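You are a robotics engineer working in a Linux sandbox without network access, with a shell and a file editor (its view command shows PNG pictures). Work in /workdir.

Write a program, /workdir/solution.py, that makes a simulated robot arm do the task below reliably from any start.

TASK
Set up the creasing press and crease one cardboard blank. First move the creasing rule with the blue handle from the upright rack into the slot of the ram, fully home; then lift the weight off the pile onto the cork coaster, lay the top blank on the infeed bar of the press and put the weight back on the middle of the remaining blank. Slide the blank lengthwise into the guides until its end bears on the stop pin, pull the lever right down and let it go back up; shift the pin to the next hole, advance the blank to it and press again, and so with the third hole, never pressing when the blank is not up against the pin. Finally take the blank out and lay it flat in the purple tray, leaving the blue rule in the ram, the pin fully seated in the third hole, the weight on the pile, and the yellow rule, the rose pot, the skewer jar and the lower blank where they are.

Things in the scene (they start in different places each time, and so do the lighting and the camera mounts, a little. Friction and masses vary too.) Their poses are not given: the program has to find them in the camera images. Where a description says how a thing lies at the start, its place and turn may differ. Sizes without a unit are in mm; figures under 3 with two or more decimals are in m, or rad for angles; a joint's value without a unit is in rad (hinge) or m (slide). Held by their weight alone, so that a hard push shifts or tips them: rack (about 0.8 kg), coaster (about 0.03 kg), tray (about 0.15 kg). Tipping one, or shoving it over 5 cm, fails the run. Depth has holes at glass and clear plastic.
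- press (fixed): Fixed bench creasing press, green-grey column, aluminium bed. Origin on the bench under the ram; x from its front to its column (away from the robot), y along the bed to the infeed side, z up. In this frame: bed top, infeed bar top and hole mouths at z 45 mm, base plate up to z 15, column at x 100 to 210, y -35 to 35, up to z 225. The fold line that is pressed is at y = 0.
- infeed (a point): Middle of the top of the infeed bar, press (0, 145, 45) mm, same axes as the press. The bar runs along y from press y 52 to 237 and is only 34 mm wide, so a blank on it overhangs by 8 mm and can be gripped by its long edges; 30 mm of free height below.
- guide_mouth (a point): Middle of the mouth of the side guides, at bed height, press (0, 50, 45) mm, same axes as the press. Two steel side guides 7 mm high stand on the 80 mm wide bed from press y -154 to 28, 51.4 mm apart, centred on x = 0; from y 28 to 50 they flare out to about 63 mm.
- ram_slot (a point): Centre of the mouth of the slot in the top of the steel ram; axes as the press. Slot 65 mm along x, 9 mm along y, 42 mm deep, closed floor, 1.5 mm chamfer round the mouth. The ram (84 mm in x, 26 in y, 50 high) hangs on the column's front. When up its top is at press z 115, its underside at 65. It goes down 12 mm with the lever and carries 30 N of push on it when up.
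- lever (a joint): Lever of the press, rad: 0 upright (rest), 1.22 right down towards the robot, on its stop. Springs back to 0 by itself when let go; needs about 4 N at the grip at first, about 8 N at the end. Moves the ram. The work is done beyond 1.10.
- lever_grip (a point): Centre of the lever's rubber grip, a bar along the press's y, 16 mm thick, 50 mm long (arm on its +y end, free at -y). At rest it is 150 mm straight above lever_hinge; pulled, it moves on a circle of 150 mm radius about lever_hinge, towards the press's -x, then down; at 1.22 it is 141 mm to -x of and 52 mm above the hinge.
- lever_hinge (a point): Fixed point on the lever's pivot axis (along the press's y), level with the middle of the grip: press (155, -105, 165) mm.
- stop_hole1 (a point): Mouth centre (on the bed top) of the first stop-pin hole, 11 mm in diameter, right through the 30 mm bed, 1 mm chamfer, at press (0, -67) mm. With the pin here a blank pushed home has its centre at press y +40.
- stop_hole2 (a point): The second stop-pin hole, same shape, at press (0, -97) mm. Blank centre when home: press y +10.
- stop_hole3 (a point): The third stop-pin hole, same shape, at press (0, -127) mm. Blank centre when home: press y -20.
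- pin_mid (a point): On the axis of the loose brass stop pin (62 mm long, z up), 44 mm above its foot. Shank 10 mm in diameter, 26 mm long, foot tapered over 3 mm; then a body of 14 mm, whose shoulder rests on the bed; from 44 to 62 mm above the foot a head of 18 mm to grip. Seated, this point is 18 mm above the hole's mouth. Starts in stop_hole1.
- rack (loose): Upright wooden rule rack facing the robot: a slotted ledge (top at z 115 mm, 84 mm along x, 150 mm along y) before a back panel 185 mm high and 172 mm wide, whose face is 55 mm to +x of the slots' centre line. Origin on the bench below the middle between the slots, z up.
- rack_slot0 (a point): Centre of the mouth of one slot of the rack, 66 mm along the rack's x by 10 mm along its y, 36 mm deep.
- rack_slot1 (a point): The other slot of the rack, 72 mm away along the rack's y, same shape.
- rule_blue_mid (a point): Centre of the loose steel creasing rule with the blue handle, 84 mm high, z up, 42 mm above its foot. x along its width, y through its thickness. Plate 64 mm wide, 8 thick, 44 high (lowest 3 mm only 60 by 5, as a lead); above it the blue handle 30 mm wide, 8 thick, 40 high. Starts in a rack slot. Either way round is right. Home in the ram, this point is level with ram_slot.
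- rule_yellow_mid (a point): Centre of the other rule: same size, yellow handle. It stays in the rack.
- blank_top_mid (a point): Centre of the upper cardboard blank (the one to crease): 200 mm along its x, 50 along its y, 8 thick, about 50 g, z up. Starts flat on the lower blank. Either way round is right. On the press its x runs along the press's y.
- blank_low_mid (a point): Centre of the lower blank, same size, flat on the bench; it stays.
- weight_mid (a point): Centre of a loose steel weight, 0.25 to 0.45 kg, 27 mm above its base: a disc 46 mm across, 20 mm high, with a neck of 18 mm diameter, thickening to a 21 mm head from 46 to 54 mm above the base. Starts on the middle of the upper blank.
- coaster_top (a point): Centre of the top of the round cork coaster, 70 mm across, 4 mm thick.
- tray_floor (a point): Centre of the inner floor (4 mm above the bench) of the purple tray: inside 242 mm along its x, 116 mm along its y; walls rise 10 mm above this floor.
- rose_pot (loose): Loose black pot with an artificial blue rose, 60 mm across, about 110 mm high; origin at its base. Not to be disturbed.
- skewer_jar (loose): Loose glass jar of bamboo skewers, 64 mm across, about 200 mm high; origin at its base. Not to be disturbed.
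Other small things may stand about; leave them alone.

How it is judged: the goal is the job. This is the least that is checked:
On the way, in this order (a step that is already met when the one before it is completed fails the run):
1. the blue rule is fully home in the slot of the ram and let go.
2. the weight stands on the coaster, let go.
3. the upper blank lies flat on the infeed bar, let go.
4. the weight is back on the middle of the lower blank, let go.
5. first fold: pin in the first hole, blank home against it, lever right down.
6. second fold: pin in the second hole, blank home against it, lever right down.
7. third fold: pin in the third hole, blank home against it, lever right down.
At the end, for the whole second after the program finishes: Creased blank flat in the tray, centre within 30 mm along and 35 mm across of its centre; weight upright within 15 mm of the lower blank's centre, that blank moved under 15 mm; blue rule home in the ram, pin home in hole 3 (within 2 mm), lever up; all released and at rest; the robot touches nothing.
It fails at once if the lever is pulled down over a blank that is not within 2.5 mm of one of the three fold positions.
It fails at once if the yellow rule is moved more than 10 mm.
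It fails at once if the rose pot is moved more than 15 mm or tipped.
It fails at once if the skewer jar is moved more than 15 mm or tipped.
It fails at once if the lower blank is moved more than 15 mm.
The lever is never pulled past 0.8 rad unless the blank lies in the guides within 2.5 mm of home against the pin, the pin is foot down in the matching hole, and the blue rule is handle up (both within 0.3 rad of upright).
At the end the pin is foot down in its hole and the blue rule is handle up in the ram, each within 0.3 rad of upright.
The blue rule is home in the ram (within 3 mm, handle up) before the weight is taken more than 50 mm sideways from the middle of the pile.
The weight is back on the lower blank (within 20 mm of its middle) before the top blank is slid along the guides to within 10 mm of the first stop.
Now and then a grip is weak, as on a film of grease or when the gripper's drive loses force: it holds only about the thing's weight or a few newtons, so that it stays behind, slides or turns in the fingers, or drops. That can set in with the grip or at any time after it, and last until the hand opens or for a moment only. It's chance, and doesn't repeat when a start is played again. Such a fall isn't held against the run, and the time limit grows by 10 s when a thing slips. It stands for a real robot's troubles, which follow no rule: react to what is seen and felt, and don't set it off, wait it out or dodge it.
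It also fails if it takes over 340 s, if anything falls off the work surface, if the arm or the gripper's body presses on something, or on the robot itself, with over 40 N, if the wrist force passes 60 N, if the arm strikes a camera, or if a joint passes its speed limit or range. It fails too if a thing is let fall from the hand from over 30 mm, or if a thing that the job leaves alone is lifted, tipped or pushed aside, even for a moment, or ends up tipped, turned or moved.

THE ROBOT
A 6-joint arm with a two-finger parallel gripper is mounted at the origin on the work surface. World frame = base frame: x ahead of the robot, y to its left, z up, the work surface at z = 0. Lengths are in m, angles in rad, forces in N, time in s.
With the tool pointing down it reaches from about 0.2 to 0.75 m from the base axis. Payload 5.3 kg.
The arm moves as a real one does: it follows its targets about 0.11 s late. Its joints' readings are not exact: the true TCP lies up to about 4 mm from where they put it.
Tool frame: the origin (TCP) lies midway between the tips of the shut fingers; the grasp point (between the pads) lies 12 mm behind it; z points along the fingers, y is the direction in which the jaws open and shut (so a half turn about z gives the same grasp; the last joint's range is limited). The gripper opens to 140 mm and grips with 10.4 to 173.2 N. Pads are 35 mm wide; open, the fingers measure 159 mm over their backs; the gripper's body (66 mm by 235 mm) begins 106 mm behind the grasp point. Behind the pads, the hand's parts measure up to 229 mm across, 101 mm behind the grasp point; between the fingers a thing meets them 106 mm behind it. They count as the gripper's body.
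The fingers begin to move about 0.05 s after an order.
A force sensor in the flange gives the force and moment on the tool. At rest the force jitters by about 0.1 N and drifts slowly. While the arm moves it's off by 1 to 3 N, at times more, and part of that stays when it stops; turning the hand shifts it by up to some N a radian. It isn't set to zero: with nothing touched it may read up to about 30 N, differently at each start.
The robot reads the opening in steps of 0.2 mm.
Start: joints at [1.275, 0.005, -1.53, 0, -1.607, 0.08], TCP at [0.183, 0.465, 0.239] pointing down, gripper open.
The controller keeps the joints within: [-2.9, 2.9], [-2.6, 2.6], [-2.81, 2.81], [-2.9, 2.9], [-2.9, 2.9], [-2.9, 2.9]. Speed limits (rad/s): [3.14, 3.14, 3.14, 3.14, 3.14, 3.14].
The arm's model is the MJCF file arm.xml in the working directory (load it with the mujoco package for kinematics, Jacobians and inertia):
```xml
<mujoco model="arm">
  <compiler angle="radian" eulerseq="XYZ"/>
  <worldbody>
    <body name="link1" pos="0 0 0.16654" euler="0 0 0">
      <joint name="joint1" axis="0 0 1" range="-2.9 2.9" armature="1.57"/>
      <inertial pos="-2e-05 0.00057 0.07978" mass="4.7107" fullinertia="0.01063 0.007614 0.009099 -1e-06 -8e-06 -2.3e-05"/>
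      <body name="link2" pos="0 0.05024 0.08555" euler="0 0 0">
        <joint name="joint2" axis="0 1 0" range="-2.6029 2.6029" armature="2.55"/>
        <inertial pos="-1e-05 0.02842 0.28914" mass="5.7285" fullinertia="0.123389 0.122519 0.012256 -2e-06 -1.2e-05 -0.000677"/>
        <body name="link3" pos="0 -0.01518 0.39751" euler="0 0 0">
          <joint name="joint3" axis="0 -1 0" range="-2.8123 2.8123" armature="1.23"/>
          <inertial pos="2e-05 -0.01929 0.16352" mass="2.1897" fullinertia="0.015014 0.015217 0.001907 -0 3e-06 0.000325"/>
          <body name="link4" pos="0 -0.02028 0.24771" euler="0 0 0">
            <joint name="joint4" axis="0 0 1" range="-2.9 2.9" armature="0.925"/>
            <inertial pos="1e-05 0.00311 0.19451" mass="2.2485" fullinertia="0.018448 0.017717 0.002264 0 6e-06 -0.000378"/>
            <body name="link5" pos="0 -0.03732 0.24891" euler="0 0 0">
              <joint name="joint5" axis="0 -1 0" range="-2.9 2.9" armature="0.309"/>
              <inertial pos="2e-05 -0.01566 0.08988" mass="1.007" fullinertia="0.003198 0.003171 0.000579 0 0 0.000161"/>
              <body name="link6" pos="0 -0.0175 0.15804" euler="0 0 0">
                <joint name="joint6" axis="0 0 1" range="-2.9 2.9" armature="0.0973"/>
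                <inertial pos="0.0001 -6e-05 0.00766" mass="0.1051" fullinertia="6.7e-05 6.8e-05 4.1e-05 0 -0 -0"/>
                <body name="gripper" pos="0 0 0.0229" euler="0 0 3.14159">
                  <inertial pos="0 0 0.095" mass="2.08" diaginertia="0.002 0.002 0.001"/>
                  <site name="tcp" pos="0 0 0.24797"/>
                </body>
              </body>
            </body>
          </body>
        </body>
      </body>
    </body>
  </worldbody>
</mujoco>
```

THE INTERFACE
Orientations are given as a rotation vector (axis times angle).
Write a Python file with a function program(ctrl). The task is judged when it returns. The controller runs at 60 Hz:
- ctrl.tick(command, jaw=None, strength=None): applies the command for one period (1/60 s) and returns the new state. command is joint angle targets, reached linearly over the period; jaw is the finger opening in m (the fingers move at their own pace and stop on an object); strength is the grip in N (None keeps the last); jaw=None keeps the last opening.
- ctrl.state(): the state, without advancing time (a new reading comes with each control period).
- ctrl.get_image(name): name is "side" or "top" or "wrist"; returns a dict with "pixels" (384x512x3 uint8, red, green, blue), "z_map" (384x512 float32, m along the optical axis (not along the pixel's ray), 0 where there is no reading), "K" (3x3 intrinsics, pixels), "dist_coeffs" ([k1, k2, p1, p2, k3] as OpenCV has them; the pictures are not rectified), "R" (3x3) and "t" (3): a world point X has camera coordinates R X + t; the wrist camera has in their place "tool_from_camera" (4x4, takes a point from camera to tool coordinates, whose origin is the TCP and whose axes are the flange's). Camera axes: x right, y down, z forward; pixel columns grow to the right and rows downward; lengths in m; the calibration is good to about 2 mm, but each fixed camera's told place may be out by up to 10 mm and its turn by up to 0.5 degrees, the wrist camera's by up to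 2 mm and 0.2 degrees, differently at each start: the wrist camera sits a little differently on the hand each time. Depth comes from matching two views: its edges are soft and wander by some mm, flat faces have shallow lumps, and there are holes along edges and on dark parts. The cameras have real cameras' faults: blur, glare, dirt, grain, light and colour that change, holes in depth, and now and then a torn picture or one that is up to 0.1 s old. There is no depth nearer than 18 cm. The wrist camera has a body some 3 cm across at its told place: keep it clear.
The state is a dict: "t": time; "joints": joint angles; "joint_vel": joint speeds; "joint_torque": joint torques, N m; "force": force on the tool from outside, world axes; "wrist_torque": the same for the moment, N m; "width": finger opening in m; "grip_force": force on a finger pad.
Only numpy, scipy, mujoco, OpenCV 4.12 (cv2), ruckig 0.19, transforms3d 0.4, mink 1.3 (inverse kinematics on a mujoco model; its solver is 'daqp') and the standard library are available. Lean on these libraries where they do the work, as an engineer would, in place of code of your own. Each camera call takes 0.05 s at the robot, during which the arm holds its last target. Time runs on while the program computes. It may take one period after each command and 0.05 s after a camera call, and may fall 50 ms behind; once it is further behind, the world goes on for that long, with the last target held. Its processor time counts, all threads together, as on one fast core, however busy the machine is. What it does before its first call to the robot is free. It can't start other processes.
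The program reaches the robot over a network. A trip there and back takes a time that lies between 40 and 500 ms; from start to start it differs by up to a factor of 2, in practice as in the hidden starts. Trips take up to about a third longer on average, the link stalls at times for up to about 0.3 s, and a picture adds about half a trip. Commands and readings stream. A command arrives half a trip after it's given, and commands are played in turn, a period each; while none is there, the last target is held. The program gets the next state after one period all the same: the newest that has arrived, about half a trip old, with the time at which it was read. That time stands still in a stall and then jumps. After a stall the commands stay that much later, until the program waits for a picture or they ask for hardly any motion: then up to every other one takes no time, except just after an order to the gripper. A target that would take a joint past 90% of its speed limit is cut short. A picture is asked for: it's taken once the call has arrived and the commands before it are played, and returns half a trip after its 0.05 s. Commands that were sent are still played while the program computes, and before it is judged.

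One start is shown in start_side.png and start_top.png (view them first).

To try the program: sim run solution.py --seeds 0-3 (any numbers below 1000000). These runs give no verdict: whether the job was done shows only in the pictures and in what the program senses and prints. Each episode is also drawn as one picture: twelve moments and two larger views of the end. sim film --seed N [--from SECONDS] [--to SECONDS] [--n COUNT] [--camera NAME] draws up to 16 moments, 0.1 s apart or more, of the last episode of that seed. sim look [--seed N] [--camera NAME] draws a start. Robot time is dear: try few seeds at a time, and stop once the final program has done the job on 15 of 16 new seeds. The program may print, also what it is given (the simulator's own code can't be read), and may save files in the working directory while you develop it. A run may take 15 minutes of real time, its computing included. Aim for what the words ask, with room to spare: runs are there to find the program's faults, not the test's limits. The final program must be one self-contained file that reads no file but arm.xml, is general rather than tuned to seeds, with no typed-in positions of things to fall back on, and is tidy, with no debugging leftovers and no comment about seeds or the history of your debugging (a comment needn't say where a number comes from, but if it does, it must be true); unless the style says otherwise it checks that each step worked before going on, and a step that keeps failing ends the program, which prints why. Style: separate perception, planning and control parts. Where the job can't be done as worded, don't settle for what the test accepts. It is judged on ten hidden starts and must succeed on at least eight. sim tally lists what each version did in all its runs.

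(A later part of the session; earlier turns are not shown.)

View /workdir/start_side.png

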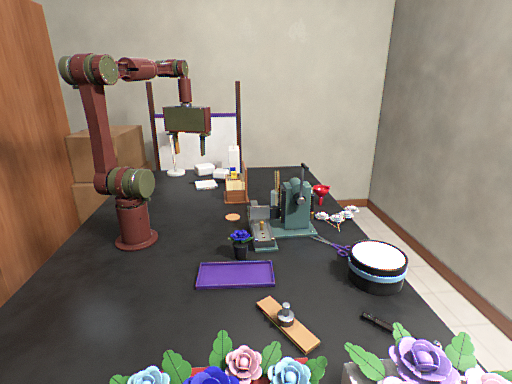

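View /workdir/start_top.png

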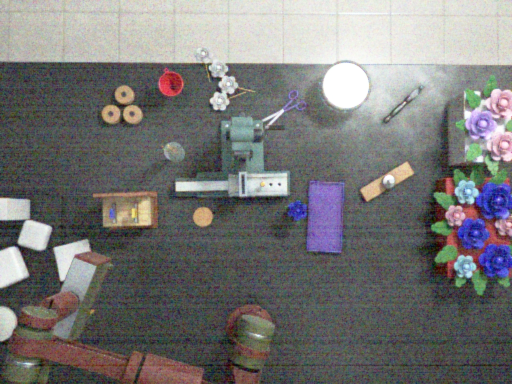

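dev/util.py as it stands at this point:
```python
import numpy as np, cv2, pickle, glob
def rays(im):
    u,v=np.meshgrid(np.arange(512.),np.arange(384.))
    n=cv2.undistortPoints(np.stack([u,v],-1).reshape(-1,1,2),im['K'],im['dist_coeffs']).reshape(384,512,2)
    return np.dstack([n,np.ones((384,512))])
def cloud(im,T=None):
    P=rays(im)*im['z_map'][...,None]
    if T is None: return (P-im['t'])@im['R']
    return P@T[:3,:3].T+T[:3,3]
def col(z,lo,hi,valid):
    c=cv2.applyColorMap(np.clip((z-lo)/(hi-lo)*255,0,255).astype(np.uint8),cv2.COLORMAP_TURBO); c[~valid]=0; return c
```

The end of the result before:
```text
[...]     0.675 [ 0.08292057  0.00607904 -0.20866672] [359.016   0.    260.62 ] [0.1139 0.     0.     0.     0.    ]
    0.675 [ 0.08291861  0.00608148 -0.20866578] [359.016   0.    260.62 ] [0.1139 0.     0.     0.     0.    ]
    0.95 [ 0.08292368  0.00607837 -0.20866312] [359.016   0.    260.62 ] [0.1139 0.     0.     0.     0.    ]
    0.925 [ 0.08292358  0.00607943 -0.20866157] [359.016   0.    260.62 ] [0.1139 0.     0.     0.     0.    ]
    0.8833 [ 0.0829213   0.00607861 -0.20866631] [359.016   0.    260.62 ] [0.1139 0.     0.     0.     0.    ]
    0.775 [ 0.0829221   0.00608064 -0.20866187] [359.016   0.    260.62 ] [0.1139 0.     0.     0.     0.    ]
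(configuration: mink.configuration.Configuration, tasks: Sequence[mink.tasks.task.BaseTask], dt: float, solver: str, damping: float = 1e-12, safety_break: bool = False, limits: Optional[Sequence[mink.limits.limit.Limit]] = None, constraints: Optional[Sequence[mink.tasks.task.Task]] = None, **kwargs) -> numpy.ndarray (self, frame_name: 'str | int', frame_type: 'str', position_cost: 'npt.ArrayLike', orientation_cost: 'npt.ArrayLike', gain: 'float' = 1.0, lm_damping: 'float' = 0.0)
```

```bash
cd /workdir; cat > dev/ov.py <<'E'
from util import *
from scipy import ndimage
CELL=0.004; X0,Y0=-0.1,-0.8; NX,NY=250,400
def ortho(ims):
    Z=np.stack([i['z_map'] for i in ims]); n=(Z>0).sum(0)
    z=np.where(n>0,Z.sum(0)/np.maximum(n,1),0)
    rgb=np.median(np.stack([i['pixels'] for i in ims]),0).astype(np.float32)
    im=dict(ims[0],z_map=z);P=cloud(im)
    ok=(z>0)&(P[...,0]>X0)&(P[...,0]<X0+CELL*(NX-1))&(abs(P[...,1])<0.795)&(P[...,2]>-0.05)
    p=P[ok];c=rgb[ok]
    A=np.c_[p[:,:2],np.ones(len(p))];m=abs(p[:,2]-np.median(p[:,2]))<0.02
    for th in(0.01,0.006,0.005):
        k=np.linalg.lstsq(A[m],p[m,2],rcond=None)[0];m=abs(p[:,2]-A@k)<th
    p[:,2]-=A@k
    g=np.median(c[m],0);print(k,g,p[m,2].std())
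    c=c*g.mean()/g
    o=np.argsort(p[:,2]);p=p[o];c=c[o]
    i=np.rint((p[:,:2]-[X0,Y0])/CELL).astype(int)
    H=np.full((NX,NY),np.nan,np.float32);C=np.zeros((NX,NY,3),np.float32)
    H[i[:,0],i[:,1]]=p[:,2];C[i[:,0],i[:,1]]=c
    return H,C
if __name__=='__main__':
  rows=[]
  for s in range(8,12):
    d=pickle.load(open(f'data/s{s}.pkl','rb'));H,C=ortho(d['top'])
    rows.append(np.hstack([C[::-1,::-1,::-1].clip(0,255).astype(np.uint8),col(np.nan_to_num(H),-0.01,0.13,~np.isnan(H))[::-1,::-1]])[:170])
  cv2.imwrite('pics/m.png',cv2.resize(np.vstack(rows),None,fx=2,fy=2,interpolation=cv2.INTER_NEAREST))
E
python dev/ov.py
```

View /workdir/pics/m.png

```text
[-0.00041744  0.00024347  0.00700813] [60. 60. 58.] 0.0024878808859912357
[ 0.00122423 -0.00056771  0.00586126] [145. 144. 139.] 0.002487764104942389
[-0.00209673  0.0066762   0.00200483] [106. 104. 105.] 0.002507572080967145
[-0.0045345  -0.00069149  0.00361184] [164. 168. 162.] 0.002497745023948831
```

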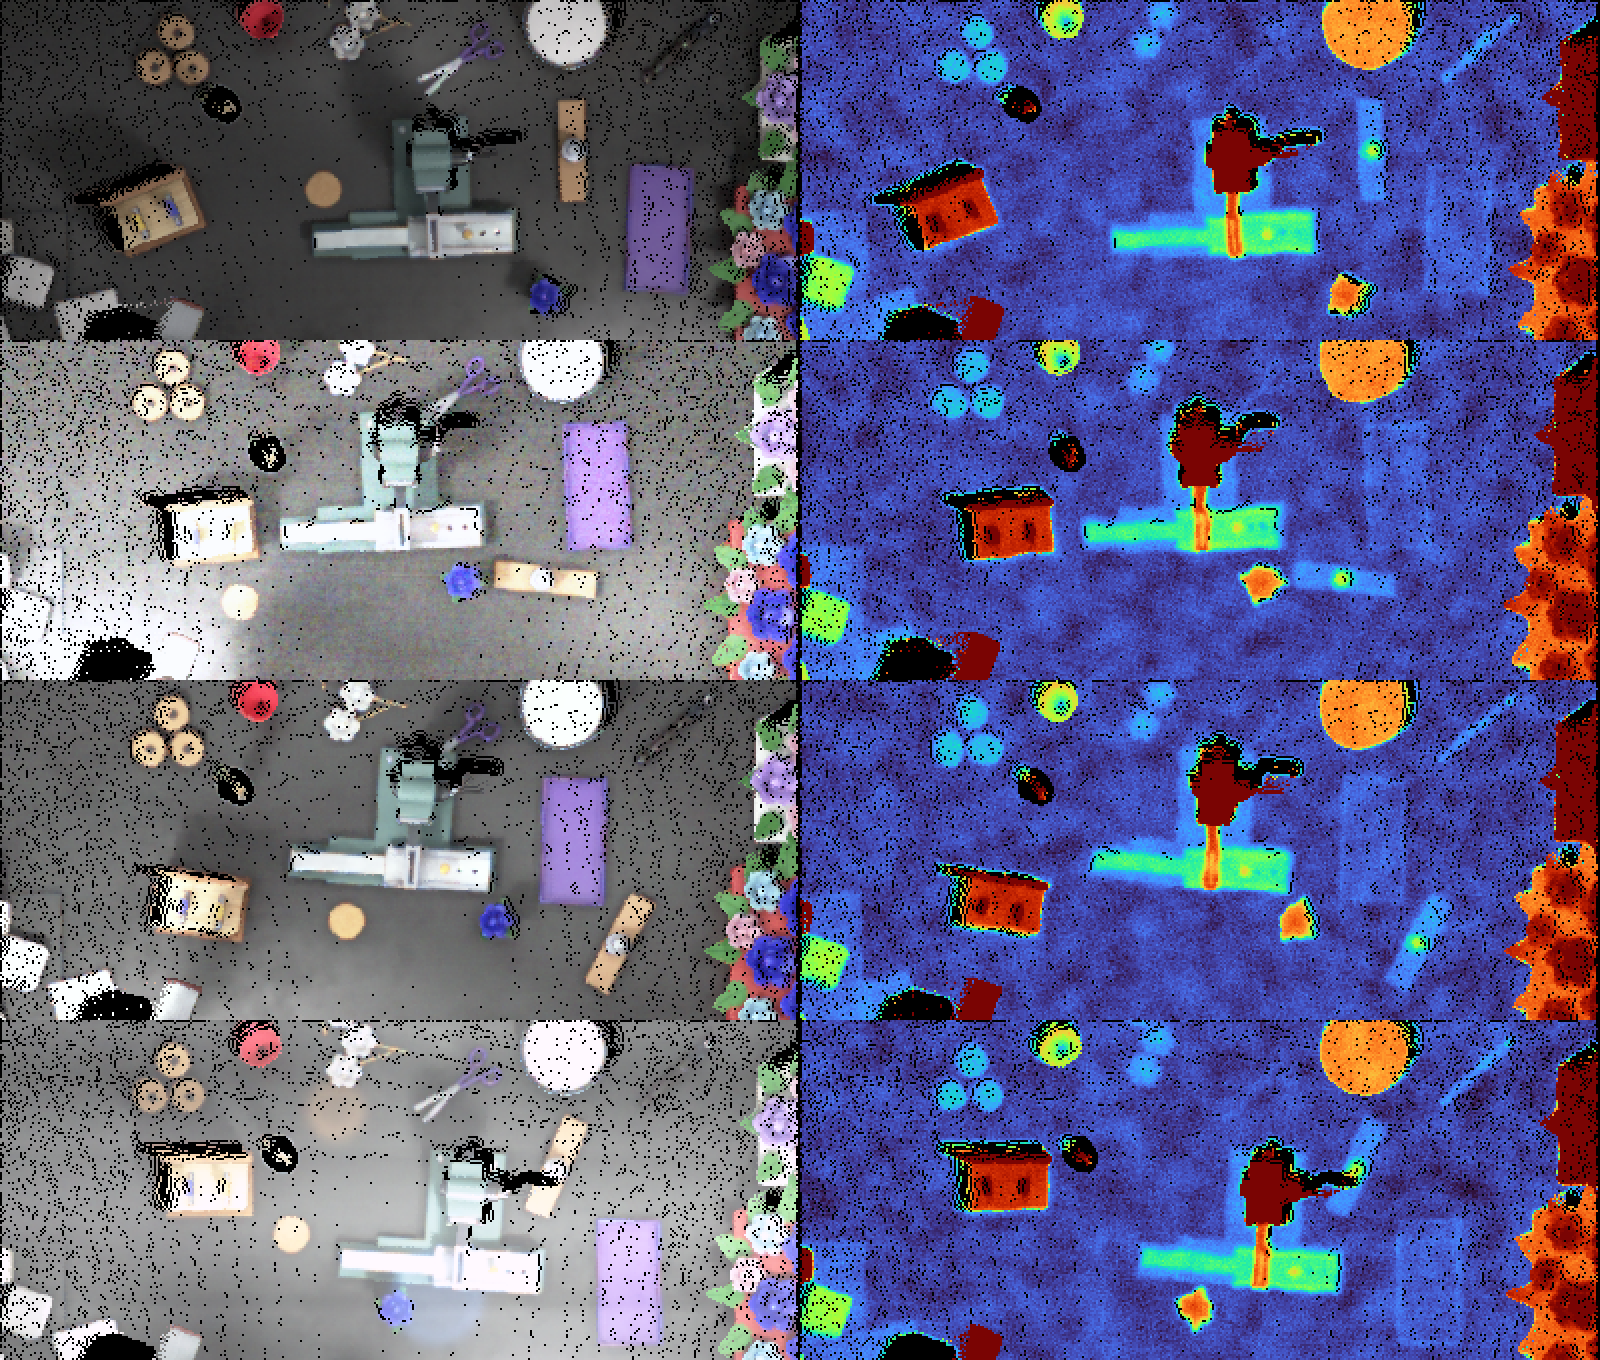

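```bash
cd /workdir; cat > dev/core0.py <<'E'
import numpy as np, cv2, mujoco, mink, ruckig
from scipy import ndimage
from scipy.spatial.transform import Rotation
MM=1e-3; DT=1/60
def pose(xyz=(0,0,0), yaw=0.0):
    T=np.eye(4); c,s=np.cos(yaw),np.sin(yaw); T[:2,:2]=[[c,-s],[s,c]]; T[:3,3]=xyz; return T
def at(frame,x=0,y=0,z=0): return frame[:3,:3]@np.array([x,y,z])*MM+frame[:3,3]
def yaw_of(T): return np.arctan2(T[1,0],T[0,0])
class Overview:
    CELL=4*MM; ORIGIN=np.array([-0.1,-0.8]); SHAPE=(250,400)
    def __init__(self,ims):
        Z=np.stack([i['z_map'] for i in ims]); n=(Z>0).sum(0)
        z=Z.sum(0)/np.maximum(n,1); im=ims[0]
        rgb=np.median([i['pixels'] for i in ims],0)
        u,v=np.meshgrid(np.arange(512.),np.arange(384.))
        r=cv2.undistortPoints(np.stack([u,v],-1).reshape(-1,1,2),im['K'],im['dist_coeffs']).reshape(384,512,2)
        P=(np.dstack([r,np.ones((384,512))])*z[...,None]-im['t'])@im['R']
        idx=np.rint((P[...,:2]-self.ORIGIN)/self.CELL).astype(int)
        ok=(z>0)&(idx>=0).all(-1)&(idx<self.SHAPE).all(-1)&(P[...,2]>-0.05)
        p,c,idx=P[ok],rgb[ok],idx[ok]
        A=np.c_[p[:,:2],np.ones(len(p))];m=abs(p[:,2]-np.median(p[:,2]))<0.02
        for th in(0.01,0.006,0.005):
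            k=np.linalg.lstsq(A[m],p[m,2],rcond=None)[0];m=abs(p[:,2]-A@k)<th
        h=p[:,2]-A@k; g=np.median(c[m],0); c=c*g.mean()/g
        o=np.argsort(h)
        G=np.full(self.SHAPE+(4,),np.nan,np.float32); G[idx[o,0],idx[o,1]]=np.c_[h,c][o]
        near=ndimage.distance_transform_edt(np.isnan(G[...,0]),return_distances=False,return_indices=True)
        G=G[near[0],near[1]]
        self.height=G[...,0]; self.rgb=G[...,1:]
        self.xy=self.ORIGIN+self.CELL*np.moveaxis(np.indices(self.SHAPE),0,-1)
        rad=np.linalg.norm(self.xy,axis=-1)
        self.reach=(rad>0.2)&(rad<0.8)&(self.xy[...,0]>0.05)
    def band(self,lo,hi): return ((self.height>lo*MM)&(self.height<hi*MM)).astype(np.float32)
    def match(self,terms,yaws,size):
        n=int(size*MM/self.CELL); gx,gy=np.mgrid[-n:n+1,-n:n+1]*self.CELL/MM; best=(-9,None)
        for yaw in yaws:
            x=np.cos(yaw)*gx+np.sin(yaw)*gy; y=np.cos(yaw)*gy-np.sin(yaw)*gx
            box=lambda x0,x1,y0,y1:(x>=x0)&(x<=x1)&(y>=y0)&(y<=y1)
            S=sum(w*cv2.filter2D(L,-1,(k/k.sum()).astype(np.float32)) for w,L,k in terms(box))
            S[~self.reach]=-9; i=np.unravel_index(S.argmax(),S.shape)
            if S[i]>best[0]: best=(S[i],pose([*self.xy[i],0],yaw))
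        return best
    def press(self):
        bed,tall,ram=self.band(33,60),self.band(170,280),self.band(80,130)
        return self.match(lambda b:[(1,bed,b(-40,40,-154,-16)|b(-40,40,16,50)),(1,bed,b(-17,17,52,237)),(.5,ram,b(-42,90,-13,13)),(.5,tall,b(100,210,-35,35))],np.radians(np.arange(-40,41,2.5)),250)
    def rack(self):
        ledge,panel=self.band(95,170),self.band(150,200)
        return self.match(lambda b:[(1,ledge,b(-42,42,-75,75)),(-1,ledge,b(-60,42,-93,93)&~b(-44,44,-77,77)),(.5,panel,b(54,66,-86,86))],np.radians(np.arange(-75,76,3)),130)
    def pile(self):
        card,bump,low=self.band(9,26),self.band(26,80),self.band(-20,8)
        r,g,b_=np.moveaxis(self.rgb,-1,0); warm=np.clip((r-b_)/25,0,1)
        return self.match(lambda b:[(1,card*(1+warm)/2,b(-100,100,-25,25)&~b(-25,25,-25,25)),(.3,bump,b(-15,15,-15,15)),(.7,low,b(-112,112,-37,37)&~b(-102,102,-27,27))],np.radians(np.arange(-90,90,4)),125)
    def tray(self):
        r,g,b_=np.moveaxis(self.rgb,-1,0); purple=np.clip(np.minimum((r-g)/10,(b_-g)/25),0,1)*self.band(-10,25)
        return self.match(lambda b:[(1,purple,b(-124,124,-61,61)),(-1,purple,b(-140,140,-77,77)&~b(-126,126,-63,63))],np.radians(np.arange(-90,90,3)),165)
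    def coasters(self):
        r,g,b_=np.moveaxis(self.rgb,-1,0); n=12
        gx,gy=np.mgrid[-n:n+1,-n:n+1]*self.CELL/MM; d=np.hypot(gx,gy); a=np.arctan2(gy,gx)
        S=[]
        for k in range(6):
            sec=np.cos(a-k*np.pi/3)>0.8; i=sec&(d>20)&(d<32); o=sec&(d>38)&(d<47)
            S.append(cv2.filter2D(r-b_+0.2*r,-1,(i/i.sum()-o/o.sum()).astype(np.float32)))
        S=np.sort(S,0)[:3].mean(0); k=(d<30)
        S*=self.reach*(cv2.filter2D(self.height,-1,(k/k.sum()).astype(np.float32))<10*MM)
        out=[]
        for _ in range(3):
            i=np.unravel_index(S.argmax(),S.shape); out.append((S[i],pose([*self.xy[i],0])))
            S[np.linalg.norm(self.xy-self.xy[i],axis=-1)<0.05]=0
        return out
E
cat > dev/t0.py <<'E'
from core0 import *
import pickle,time
cv2.setNumThreads(1)
for s in range(12):
    d=pickle.load(open(f'data/s{s}.pkl','rb'));t=time.process_time();o=Overview(d['top'])
    r=[o.press(),o.rack(),o.pile(),o.tray()]+o.coasters()[:2]
    print(s,' | '.join('%.2f (%4.0f %4.0f %3.0f)'%(a,T[0,3]*1e3,T[1,3]*1e3,np.degrees(yaw_of(T))) for a,T in r),'%.1f'%(time.process_time()-t))
E
python dev/t0.py
cat dev/core0.py > dev/probe1.py; cat >> dev/probe1.py <<'E'
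import pickle,time
DOWN=np.diag([1.,-1,-1,1])
class Arm:
    def __init__(s,ctrl):
        s.c=ctrl; s.m=mujoco.MjModel.from_xml_path('arm.xml'); s.cfg=mink.Configuration(s.m)
        s.task=mink.FrameTask('tcp','site',1.0,0.3); s.st=ctrl.state(); s.q=s.st['joints'].copy()
        T=s.fk(s.q); s.p=np.r_[T[:3,3],yaw_of(T)]; s.log=[]; s.ims=[]
    def fk(s,q):
        s.cfg.update(q); return s.cfg.get_transform_frame_to_world('tcp','site').as_matrix()
    def ik(s,p):
        s.cfg.update(s.q); s.task.set_target(mink.SE3.from_matrix(pose(p[:3],p[3])@DOWN))
        for _ in range(2): s.cfg.integrate_inplace(mink.solve_ik(s.cfg,[s.task],1.0,'daqp',1e-8),1.0)
        return s.cfg.q.copy()
    def step(s,p,**k):
        s.p=np.array(p); s.q=s.ik(p); s.st=s.c.tick(s.q,**k); s.log.append((s.p,s.q,s.st,s.fk(s.st['joints'])))
    def wait(s,t,**k):
        for _ in range(int(t*60)): s.step(s.p,**k)
    def move(s,xyz,yaw,v=0.35,stop=None):
        a=s.p.copy(); b=np.r_[xyz,yaw]; L=max(np.linalg.norm((b-a)[:3]),abs(b[3]-a[3])*0.2,1e-5)
        i=ruckig.InputParameter(1); i.current_position=[0];i.target_position=[L];i.max_velocity=[v];i.max_acceleration=[1.0];i.max_jerk=[6]
        tr=ruckig.Trajectory(1); ruckig.Ruckig(1).calculate(i,tr)
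        for t in np.arange(DT,tr.duration+DT,DT):
            s.step(a+(b-a)*tr.at_time(min(t,tr.duration))[0][0]/L)
            if stop and stop(): break
    def shot(s,tag,cam='wrist'):
        s.wait(0.5); im=s.c.get_image(cam); s.wait(0.1); im['tool']=s.fk(np.mean([l[2]['joints'] for l in s.log[-5:]],0)); im['tag']=tag; im['cmd']=s.p; im['width']=s.st['width'];s.ims.append(im)
def program(ctrl):
    a=Arm(ctrl); o=Overview([ctrl.get_image('top') for _ in range(3)])
    P,R,B,T,C=o.press()[1],o.rack()[1],o.pile()[1],o.tray()[1],o.coasters()[0][1]
    y=yaw_of(P)
    a.move(at(R,-10,0,230),yaw_of(R)); a.shot('rack230')
    a.move(at(R,-10,0,185),yaw_of(R)); a.shot('rack185')
    a.move(at(R,-10,0,230),yaw_of(R));
    a.move(at(P,-20,0,230),y); a.shot('p230');a.shot('side','side')
    a.move(at(P,-20,0,140),y); a.shot('p140')
    a.wait(1.5,jaw=0.0); a.shot('p140closed');a.wait(1,jaw=0.03); a.shot('p140_30');a.wait(1.2,jaw=0.14)
    a.move(at(P,-20,-90,120),y); a.shot('pin')
    a.move(at(P,-20,0,180),y); a.shot('p180')
    a.move(at(P,-20,0,180),y+np.pi/2); a.shot('p180+');a.shot('side','side')
    a.move(at(P,-20,0,180),y-np.pi/2); a.shot('p180-')
    a.move(at(P,0,145,180),y-np.pi/2); a.move(at(P,0,145,120),y-np.pi/2); a.shot('infeed')
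    a.move(at(P,0,145,55),y-np.pi/2); a.wait(1.5,jaw=0); f0=a.st['force'].copy(); n=len(a.log)
    a.move(at(P,0,145,35),y-np.pi/2,0.004,lambda:a.st['force'][2]-f0[2]>4); a.wait(1)
    a.move(a.p[:3]+[0,0,0.003],a.p[3],0.002); a.wait(.5); n1=len(a.log)
    a.move(at(P,0,145,180),y-np.pi/2);a.wait(.1,jaw=.14)
    a.move(at(P,-60,0,340),y);a.move(at(P,100,-60,340),y); a.shot('lever')
    for n_,F in (('pile',B),('tray',T),('coaster',C)):
        yy=np.arctan2(F[1,3],F[0,3])
        a.move(at(F,0,0,340),yy); a.move(at(F,0,0,160),yy); a.shot(n_); a.move(at(F,0,0,340),yy)
    pickle.dump(dict(ims=a.ims,log=a.log,P=P,R=R,B=B,T=T,C=C,touch=(n,n1)),open('data/probe.pkl','wb'))
E
time sim run dev/probe1.py --seeds 2; mv data/probe.pkl data/p2.pkl
```

```text
0 2.82 ( 508 -104  -5) | 1.41 ( 540  456   9) | 1.76 ( 404 -372 -82) | 0.76 ( 600 -380   0) | 57.54 ( 408  204   0) | 17.53 ( 432 -432   0) 3.4
1 2.74 ( 536    4   5) | 1.33 ( 476  516 -12) | 1.83 ( 504 -228   2) | 0.78 ( 480 -396   3) | 104.09 ( 488  344   0) | 32.36 ( 584 -224   0) 3.7
2 2.78 ( 516   60  -2) | 1.28 ( 376  400  -9) | 1.78 ( 460 -508  -6) | 0.81 ( 400 -360   3) | 97.21 ( 400  180   0) | 12.16 ( 376 -492   0) 3.4
3 2.69 ( 532  -20   2) | 1.28 ( 364  280   9) | 1.89 ( 380 -448 -78) | 0.84 ( 568 -336   0) | 107.09 ( 412  120   0) | 11.58 ( 492 -240   0) 3.5
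4 2.74 ( 464   48  -5) | 1.35 ( 452  416   3) | 1.85 ( 388 -400  42) | 0.78 ( 560 -216   0) | 87.05 ( 344  252   0) | 11.98 ( 320 -464   0) 3.5
5 2.68 ( 440   84  -2) | 1.40 ( 480  492  24) | 1.84 ( 444 -256 -30) | 0.73 ( 492 -444   0) | 101.32 ( 348  276   0) | 30.26 ( 368 -208   0) 3.5
6 2.70 ( 528  -24  -2) | 1.34 ( 532  384 -15) | 1.87 ( 420 -492  38) | 0.80 ( 604 -300   0) | 95.86 ( 348  304   0) | 15.15 ( 388 -544   0) 3.4
7 2.79 ( 556  -20  -2) | 1.37 ( 520  396   0) | 1.83 ( 596 -244  10) | 0.78 ( 484 -424   0) | 97.62 ( 388  260   0) | 37.20 ( 660 -224   0) 3.4
8 2.74 ( 428  -72   2) | 1.34 ( 468  488  21) | 1.88 ( 600 -344   2) | 0.83 ( 440 -520  -3) | 73.40 ( 520  152   0) | 19.48 ( 536 -360   0) 3.4
9 2.72 ( 520   -4   2) | 1.29 ( 512  372   6) | 1.83 ( 420 -288  82) | 0.73 ( 608 -396   3) | 16.88 ( 376  320   0) | 12.77 ( 440 -188   0) 3.2
10 2.71 ( 520  -24  -5) | 1.26 ( 440  392  -9) | 1.79 ( 372 -440 -26) | 0.77 ( 576 -348   0) | 105.11 ( 416  104   0) | 35.34 ( 300 -404   0) 3.0
11 2.76 ( 404 -124  -5) | 1.45 ( 560  380   0) | 1.68 ( 600 -312 -22) | 0.82 ( 372 -460   3) | 46.26 ( 472  216   0) | 11.69 ( 684 -352   0) 3.1
seed 2: ran (56.15 s, 1.97 s of it while the program computed)
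  peaks (forces smoothed over 0.04 s; joint_speed as a share of its limit): {'wrist_N': 19.79, 'joint_speed': 0.64}
seed 2 drawn, picture: /workdir/pics/film_14_2.png
1 run

real	1m10.797s
user	0m0.028s
sys	0m0.004s
```

```bash
cd /workdir; cat > dev/v1.py <<'E'
from util import *
import sys
d=pickle.load(open('data/p2.pkl','rb'))
def t(im,f=1.5):
    x=cv2.resize(im['pixels'][...,::-1],None,fx=f,fy=f,interpolation=cv2.INTER_CUBIC);cv2.putText(x,im['tag'],(5,20),0,.7,(0,255,255),2);return x
L=[t(i,1.3) for i in d['ims']];L+=[L[0]*0]*5
for k in range(2): cv2.imwrite(f'pics/m{k}.png',np.vstack([np.hstack(L[9*k+3*j:9*k+3*j+3]) for j in range(3)]))
n,n1=d['touch']
np.set_printoptions(precision=2,suppress=True,linewidth=150)
for p,q,s,T in d['log'][n+80:n1:6]: print('%.2f'%s['t'],p[:3]*1e3,T[:3,3]*1e3,s['force'],s['wrist_torque'],s['width'],s['grip_force'])
E
python dev/v1.py
```

View /workdir/pics/m0.png

View /workdir/pics/m1.png

```text
32.33 [522.32 204.86  49.7 ] [522.4  204.77  50.67] [-3.42 -1.28 -9.7 ] [-0.03 -0.18  0.04] 0.000426 0.0
32.43 [522.32 204.86  49.3 ] [522.39 204.77  50.24] [ -4.31  -1.53 -10.03] [-0.02 -0.18  0.04] 0.000426 0.0
32.48 [522.32 204.86  48.9 ] [522.4  204.76  50.07] [-3.95 -1.5  -9.6 ] [-0.02 -0.19  0.03] 0.000426 0.0
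32.63 [522.32 204.86  48.5 ] [522.39 204.81  49.44] [-4.06 -2.   -9.55] [-0.02 -0.19  0.04] 0.000426 0.0
32.73 [522.32 204.86  48.1 ] [522.43 204.79  49.16] [-4.06 -1.73 -9.66] [-0.02 -0.18  0.04] 0.000426 0.0
32.83 [522.32 204.86  47.7 ] [522.4  204.77  48.8 ] [-3.9  -1.64 -9.94] [-0.02 -0.18  0.03] 0.000426 0.0
32.92 [522.32 204.86  47.3 ] [522.39 204.78  48.4 ] [-3.65 -1.78 -9.58] [-0.03 -0.18  0.03] 0.000426 0.0
33.02 [522.32 204.86  46.9 ] [522.42 204.78  48.02] [-3.98 -1.63 -9.63] [-0.02 -0.18  0.03] 0.000426 0.0
33.13 [522.32 204.86  46.5 ] [522.42 204.78  47.58] [-3.95 -1.76 -9.85] [-0.02 -0.18  0.03] 0.000426 0.0
33.21 [522.32 204.86  46.1 ] [522.42 204.76  47.28] [ -3.73  -1.8  -10.2 ] [-0.02 -0.17  0.04] 0.000426 0.0
33.33 [522.32 204.86  45.7 ] [522.49 204.59  46.78] [-3.87 -1.54 -9.76] [-0.03 -0.18  0.04] 0.000426 0.0
33.42 [522.32 204.86  45.3 ] [522.56 204.4   46.41] [ -3.61  -1.56 -10.21] [-0.03 -0.19  0.03] 0.000426 0.0
33.52 [522.32 204.86  44.9 ] [522.59 204.35  46.01] [ -4.13  -1.58 -10.01] [-0.03 -0.18  0.03] 0.000426 0.0
33.62 [522.32 204.86  44.5 ] [522.57 204.35  45.94] [-5.   -1.61 -6.42] [-0.04  0.07  0.04] 0.000426 1.663692242354955
33.72 [522.32 204.86  44.1 ] [522.57 204.35  45.91] [-7.5  -2.52 -1.6 ] [-0.2   0.64  0.04] 0.000426 4.392379045802954
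33.83 [522.32 204.86  44.1 ] [522.62 204.35  45.92] [-7.61 -2.65  2.06] [-0.18  0.81  0.05] 0.000426 5.85683395009255
33.92 [522.32 204.86  44.1 ] [522.6  204.35  45.89] [-8.21 -2.8   1.96] [-0.21  0.88  0.05] 0.000426 5.844242423336254
34.02 [522.32 204.86  44.1 ] [522.58 204.36  45.86] [-10.05  -3.38   9.03] [-0.32  1.49  0.06] 0.000426 9.266730899107642
34.13 [522.32 204.86  44.1 ] [522.58 204.35  45.88] [-10.02  -3.38   8.88] [-0.31  1.48  0.05] 0.000426 9.341514380648732
34.23 [522.32 204.86  44.1 ] [522.61 204.36  45.9 ] [-10.26  -3.12   8.83] [-0.31  1.49  0.05] 0.000426 9.346251009847037
34.33 [522.32 204.86  44.1 ] [522.59 204.37  45.88] [-10.09  -3.02   8.75] [-0.31  1.48  0.05] 0.000426 9.34404265251942
34.43 [522.32 204.86  44.1 ] [522.59 204.36  45.88] [-9.7  -3.18  9.03] [-0.31  1.49  0.05] 0.000426 9.34029362804722
34.47 [522.32 204.86  44.1 ] [522.59 204.37  45.89] [-9.89 -3.09  8.87] [-0.31  1.49  0.07] 0.000426 9.343229571240954
34.63 [522.32 204.86  44.1 ] [522.61 204.36  45.91] [-10.04  -2.84   8.87] [-0.31  1.48  0.05] 0.000426 9.34835328022018
34.73 [522.32 204.86  44.1 ] [522.6  204.34  45.88] [-9.53 -3.3   9.17] [-0.31  1.49  0.05] 0.000426 9.354180475347675
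34.83 [522.32 204.86  44.27] [522.58 204.33  45.88] [-10.21  -3.22   8.76] [-0.31  1.49  0.05] 0.000426 9.345250517944805
34.93 [522.32 204.86  44.47] [522.57 204.34  45.82] [-10.27  -3.07   8.66] [-0.3   1.48  0.05] 0.000426 9.344742255052552
35.02 [522.32 204.86  44.67] [522.59 204.35  45.87] [-10.27  -3.16   8.53] [-0.32  1.49  0.06] 0.000426 9.346056499052793
35.13 [522.32 204.86  44.87] [522.6  204.34  45.86] [-10.19  -3.3    8.8 ] [-0.31  1.49  0.05] 0.000426 9.33910402469337
35.23 [522.32 204.86  45.07] [522.59 204.36  45.89] [-10.    -3.09   8.78] [-0.31  1.49  0.05] 0.000426 9.343638489372097
35.33 [522.32 204.86  45.27] [522.59 204.35  45.87] [-9.65 -3.23  8.64] [-0.3   1.49  0.05] 0.000426 9.335904205217957
35.43 [522.32 204.86  45.47] [522.59 204.35  45.88] [-10.3   -3.26   8.66] [-0.3   1.49  0.06] 0.000426 9.340376060572453
35.53 [522.32 204.86  45.67] [522.59 204.35  45.86] [-10.38  -2.83   8.86] [-0.32  1.47  0.05] 0.000426 9.35162152745761
35.62 [522.32 204.86  45.87] [522.58 204.34  45.87] [-10.1   -3.04   8.75] [-0.31  1.48  0.05] 0.000426 9.343719689059071
35.73 [522.32 204.86  46.07] [522.59 204.35  45.88] [-10.17  -3.4    8.68] [-0.31  1.49  0.06] 0.000426 9.338821762357838
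35.82 [522.32 204.86  46.27] [522.6  204.35  45.89] [-10.23  -3.28   8.77] [-0.3   1.49  0.06] 0.000426 9.347263985546306
35.92 [522.32 204.86  46.47] [522.59 204.35  45.89] [-10.11  -3.42   8.76] [-0.3   1.49  0.06] 0.000426 9.347623838111758
36.03 [522.32 204.86  46.67] [522.59 204.37  45.88] [-9.7  -3.35  8.92] [-0.31  1.48  0.05] 0.000426 9.343136720708571
36.13 [522.32 204.86  46.87] [522.58 204.36  45.86] [-10.1   -3.28   8.95] [-0.31  1.49  0.06] 0.000426 9.34634264849592
36.23 [522.32 204.86  47.07] [522.56 204.35  45.88] [-10.3   -3.52   8.5 ] [-0.31  1.48  0.05] 0.000426 9.346599621931091
36.33 [522.32 204.86  47.1 ] [522.58 204.37  45.88] [-10.11  -3.01   8.68] [-0.32  1.48  0.05] 0.000426 9.345300072454847
36.42 [522.32 204.86  47.1 ] [522.6  204.35  45.89] [-10.13  -3.19   8.73] [-0.31  1.49  0.05] 0.000426 9.346540389815345
36.53 [522.32 204.86  47.1 ] [522.6  204.36  45.88] [-9.86 -3.51  8.89] [-0.31  1.48  0.05] 0.000426 9.34380103717558
36.62 [522.32 204.86  47.1 ] [522.61 204.37  45.89] [-10.12  -3.4    8.93] [-0.31  1.49  0.06] 0.000426 9.349408149719238
36.70 [522.32 204.86  47.1 ] [522.59 204.35  45.86] [-9.97 -3.47  9.13] [-0.31  1.48  0.05] 0.000426 9.338911244412884
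```

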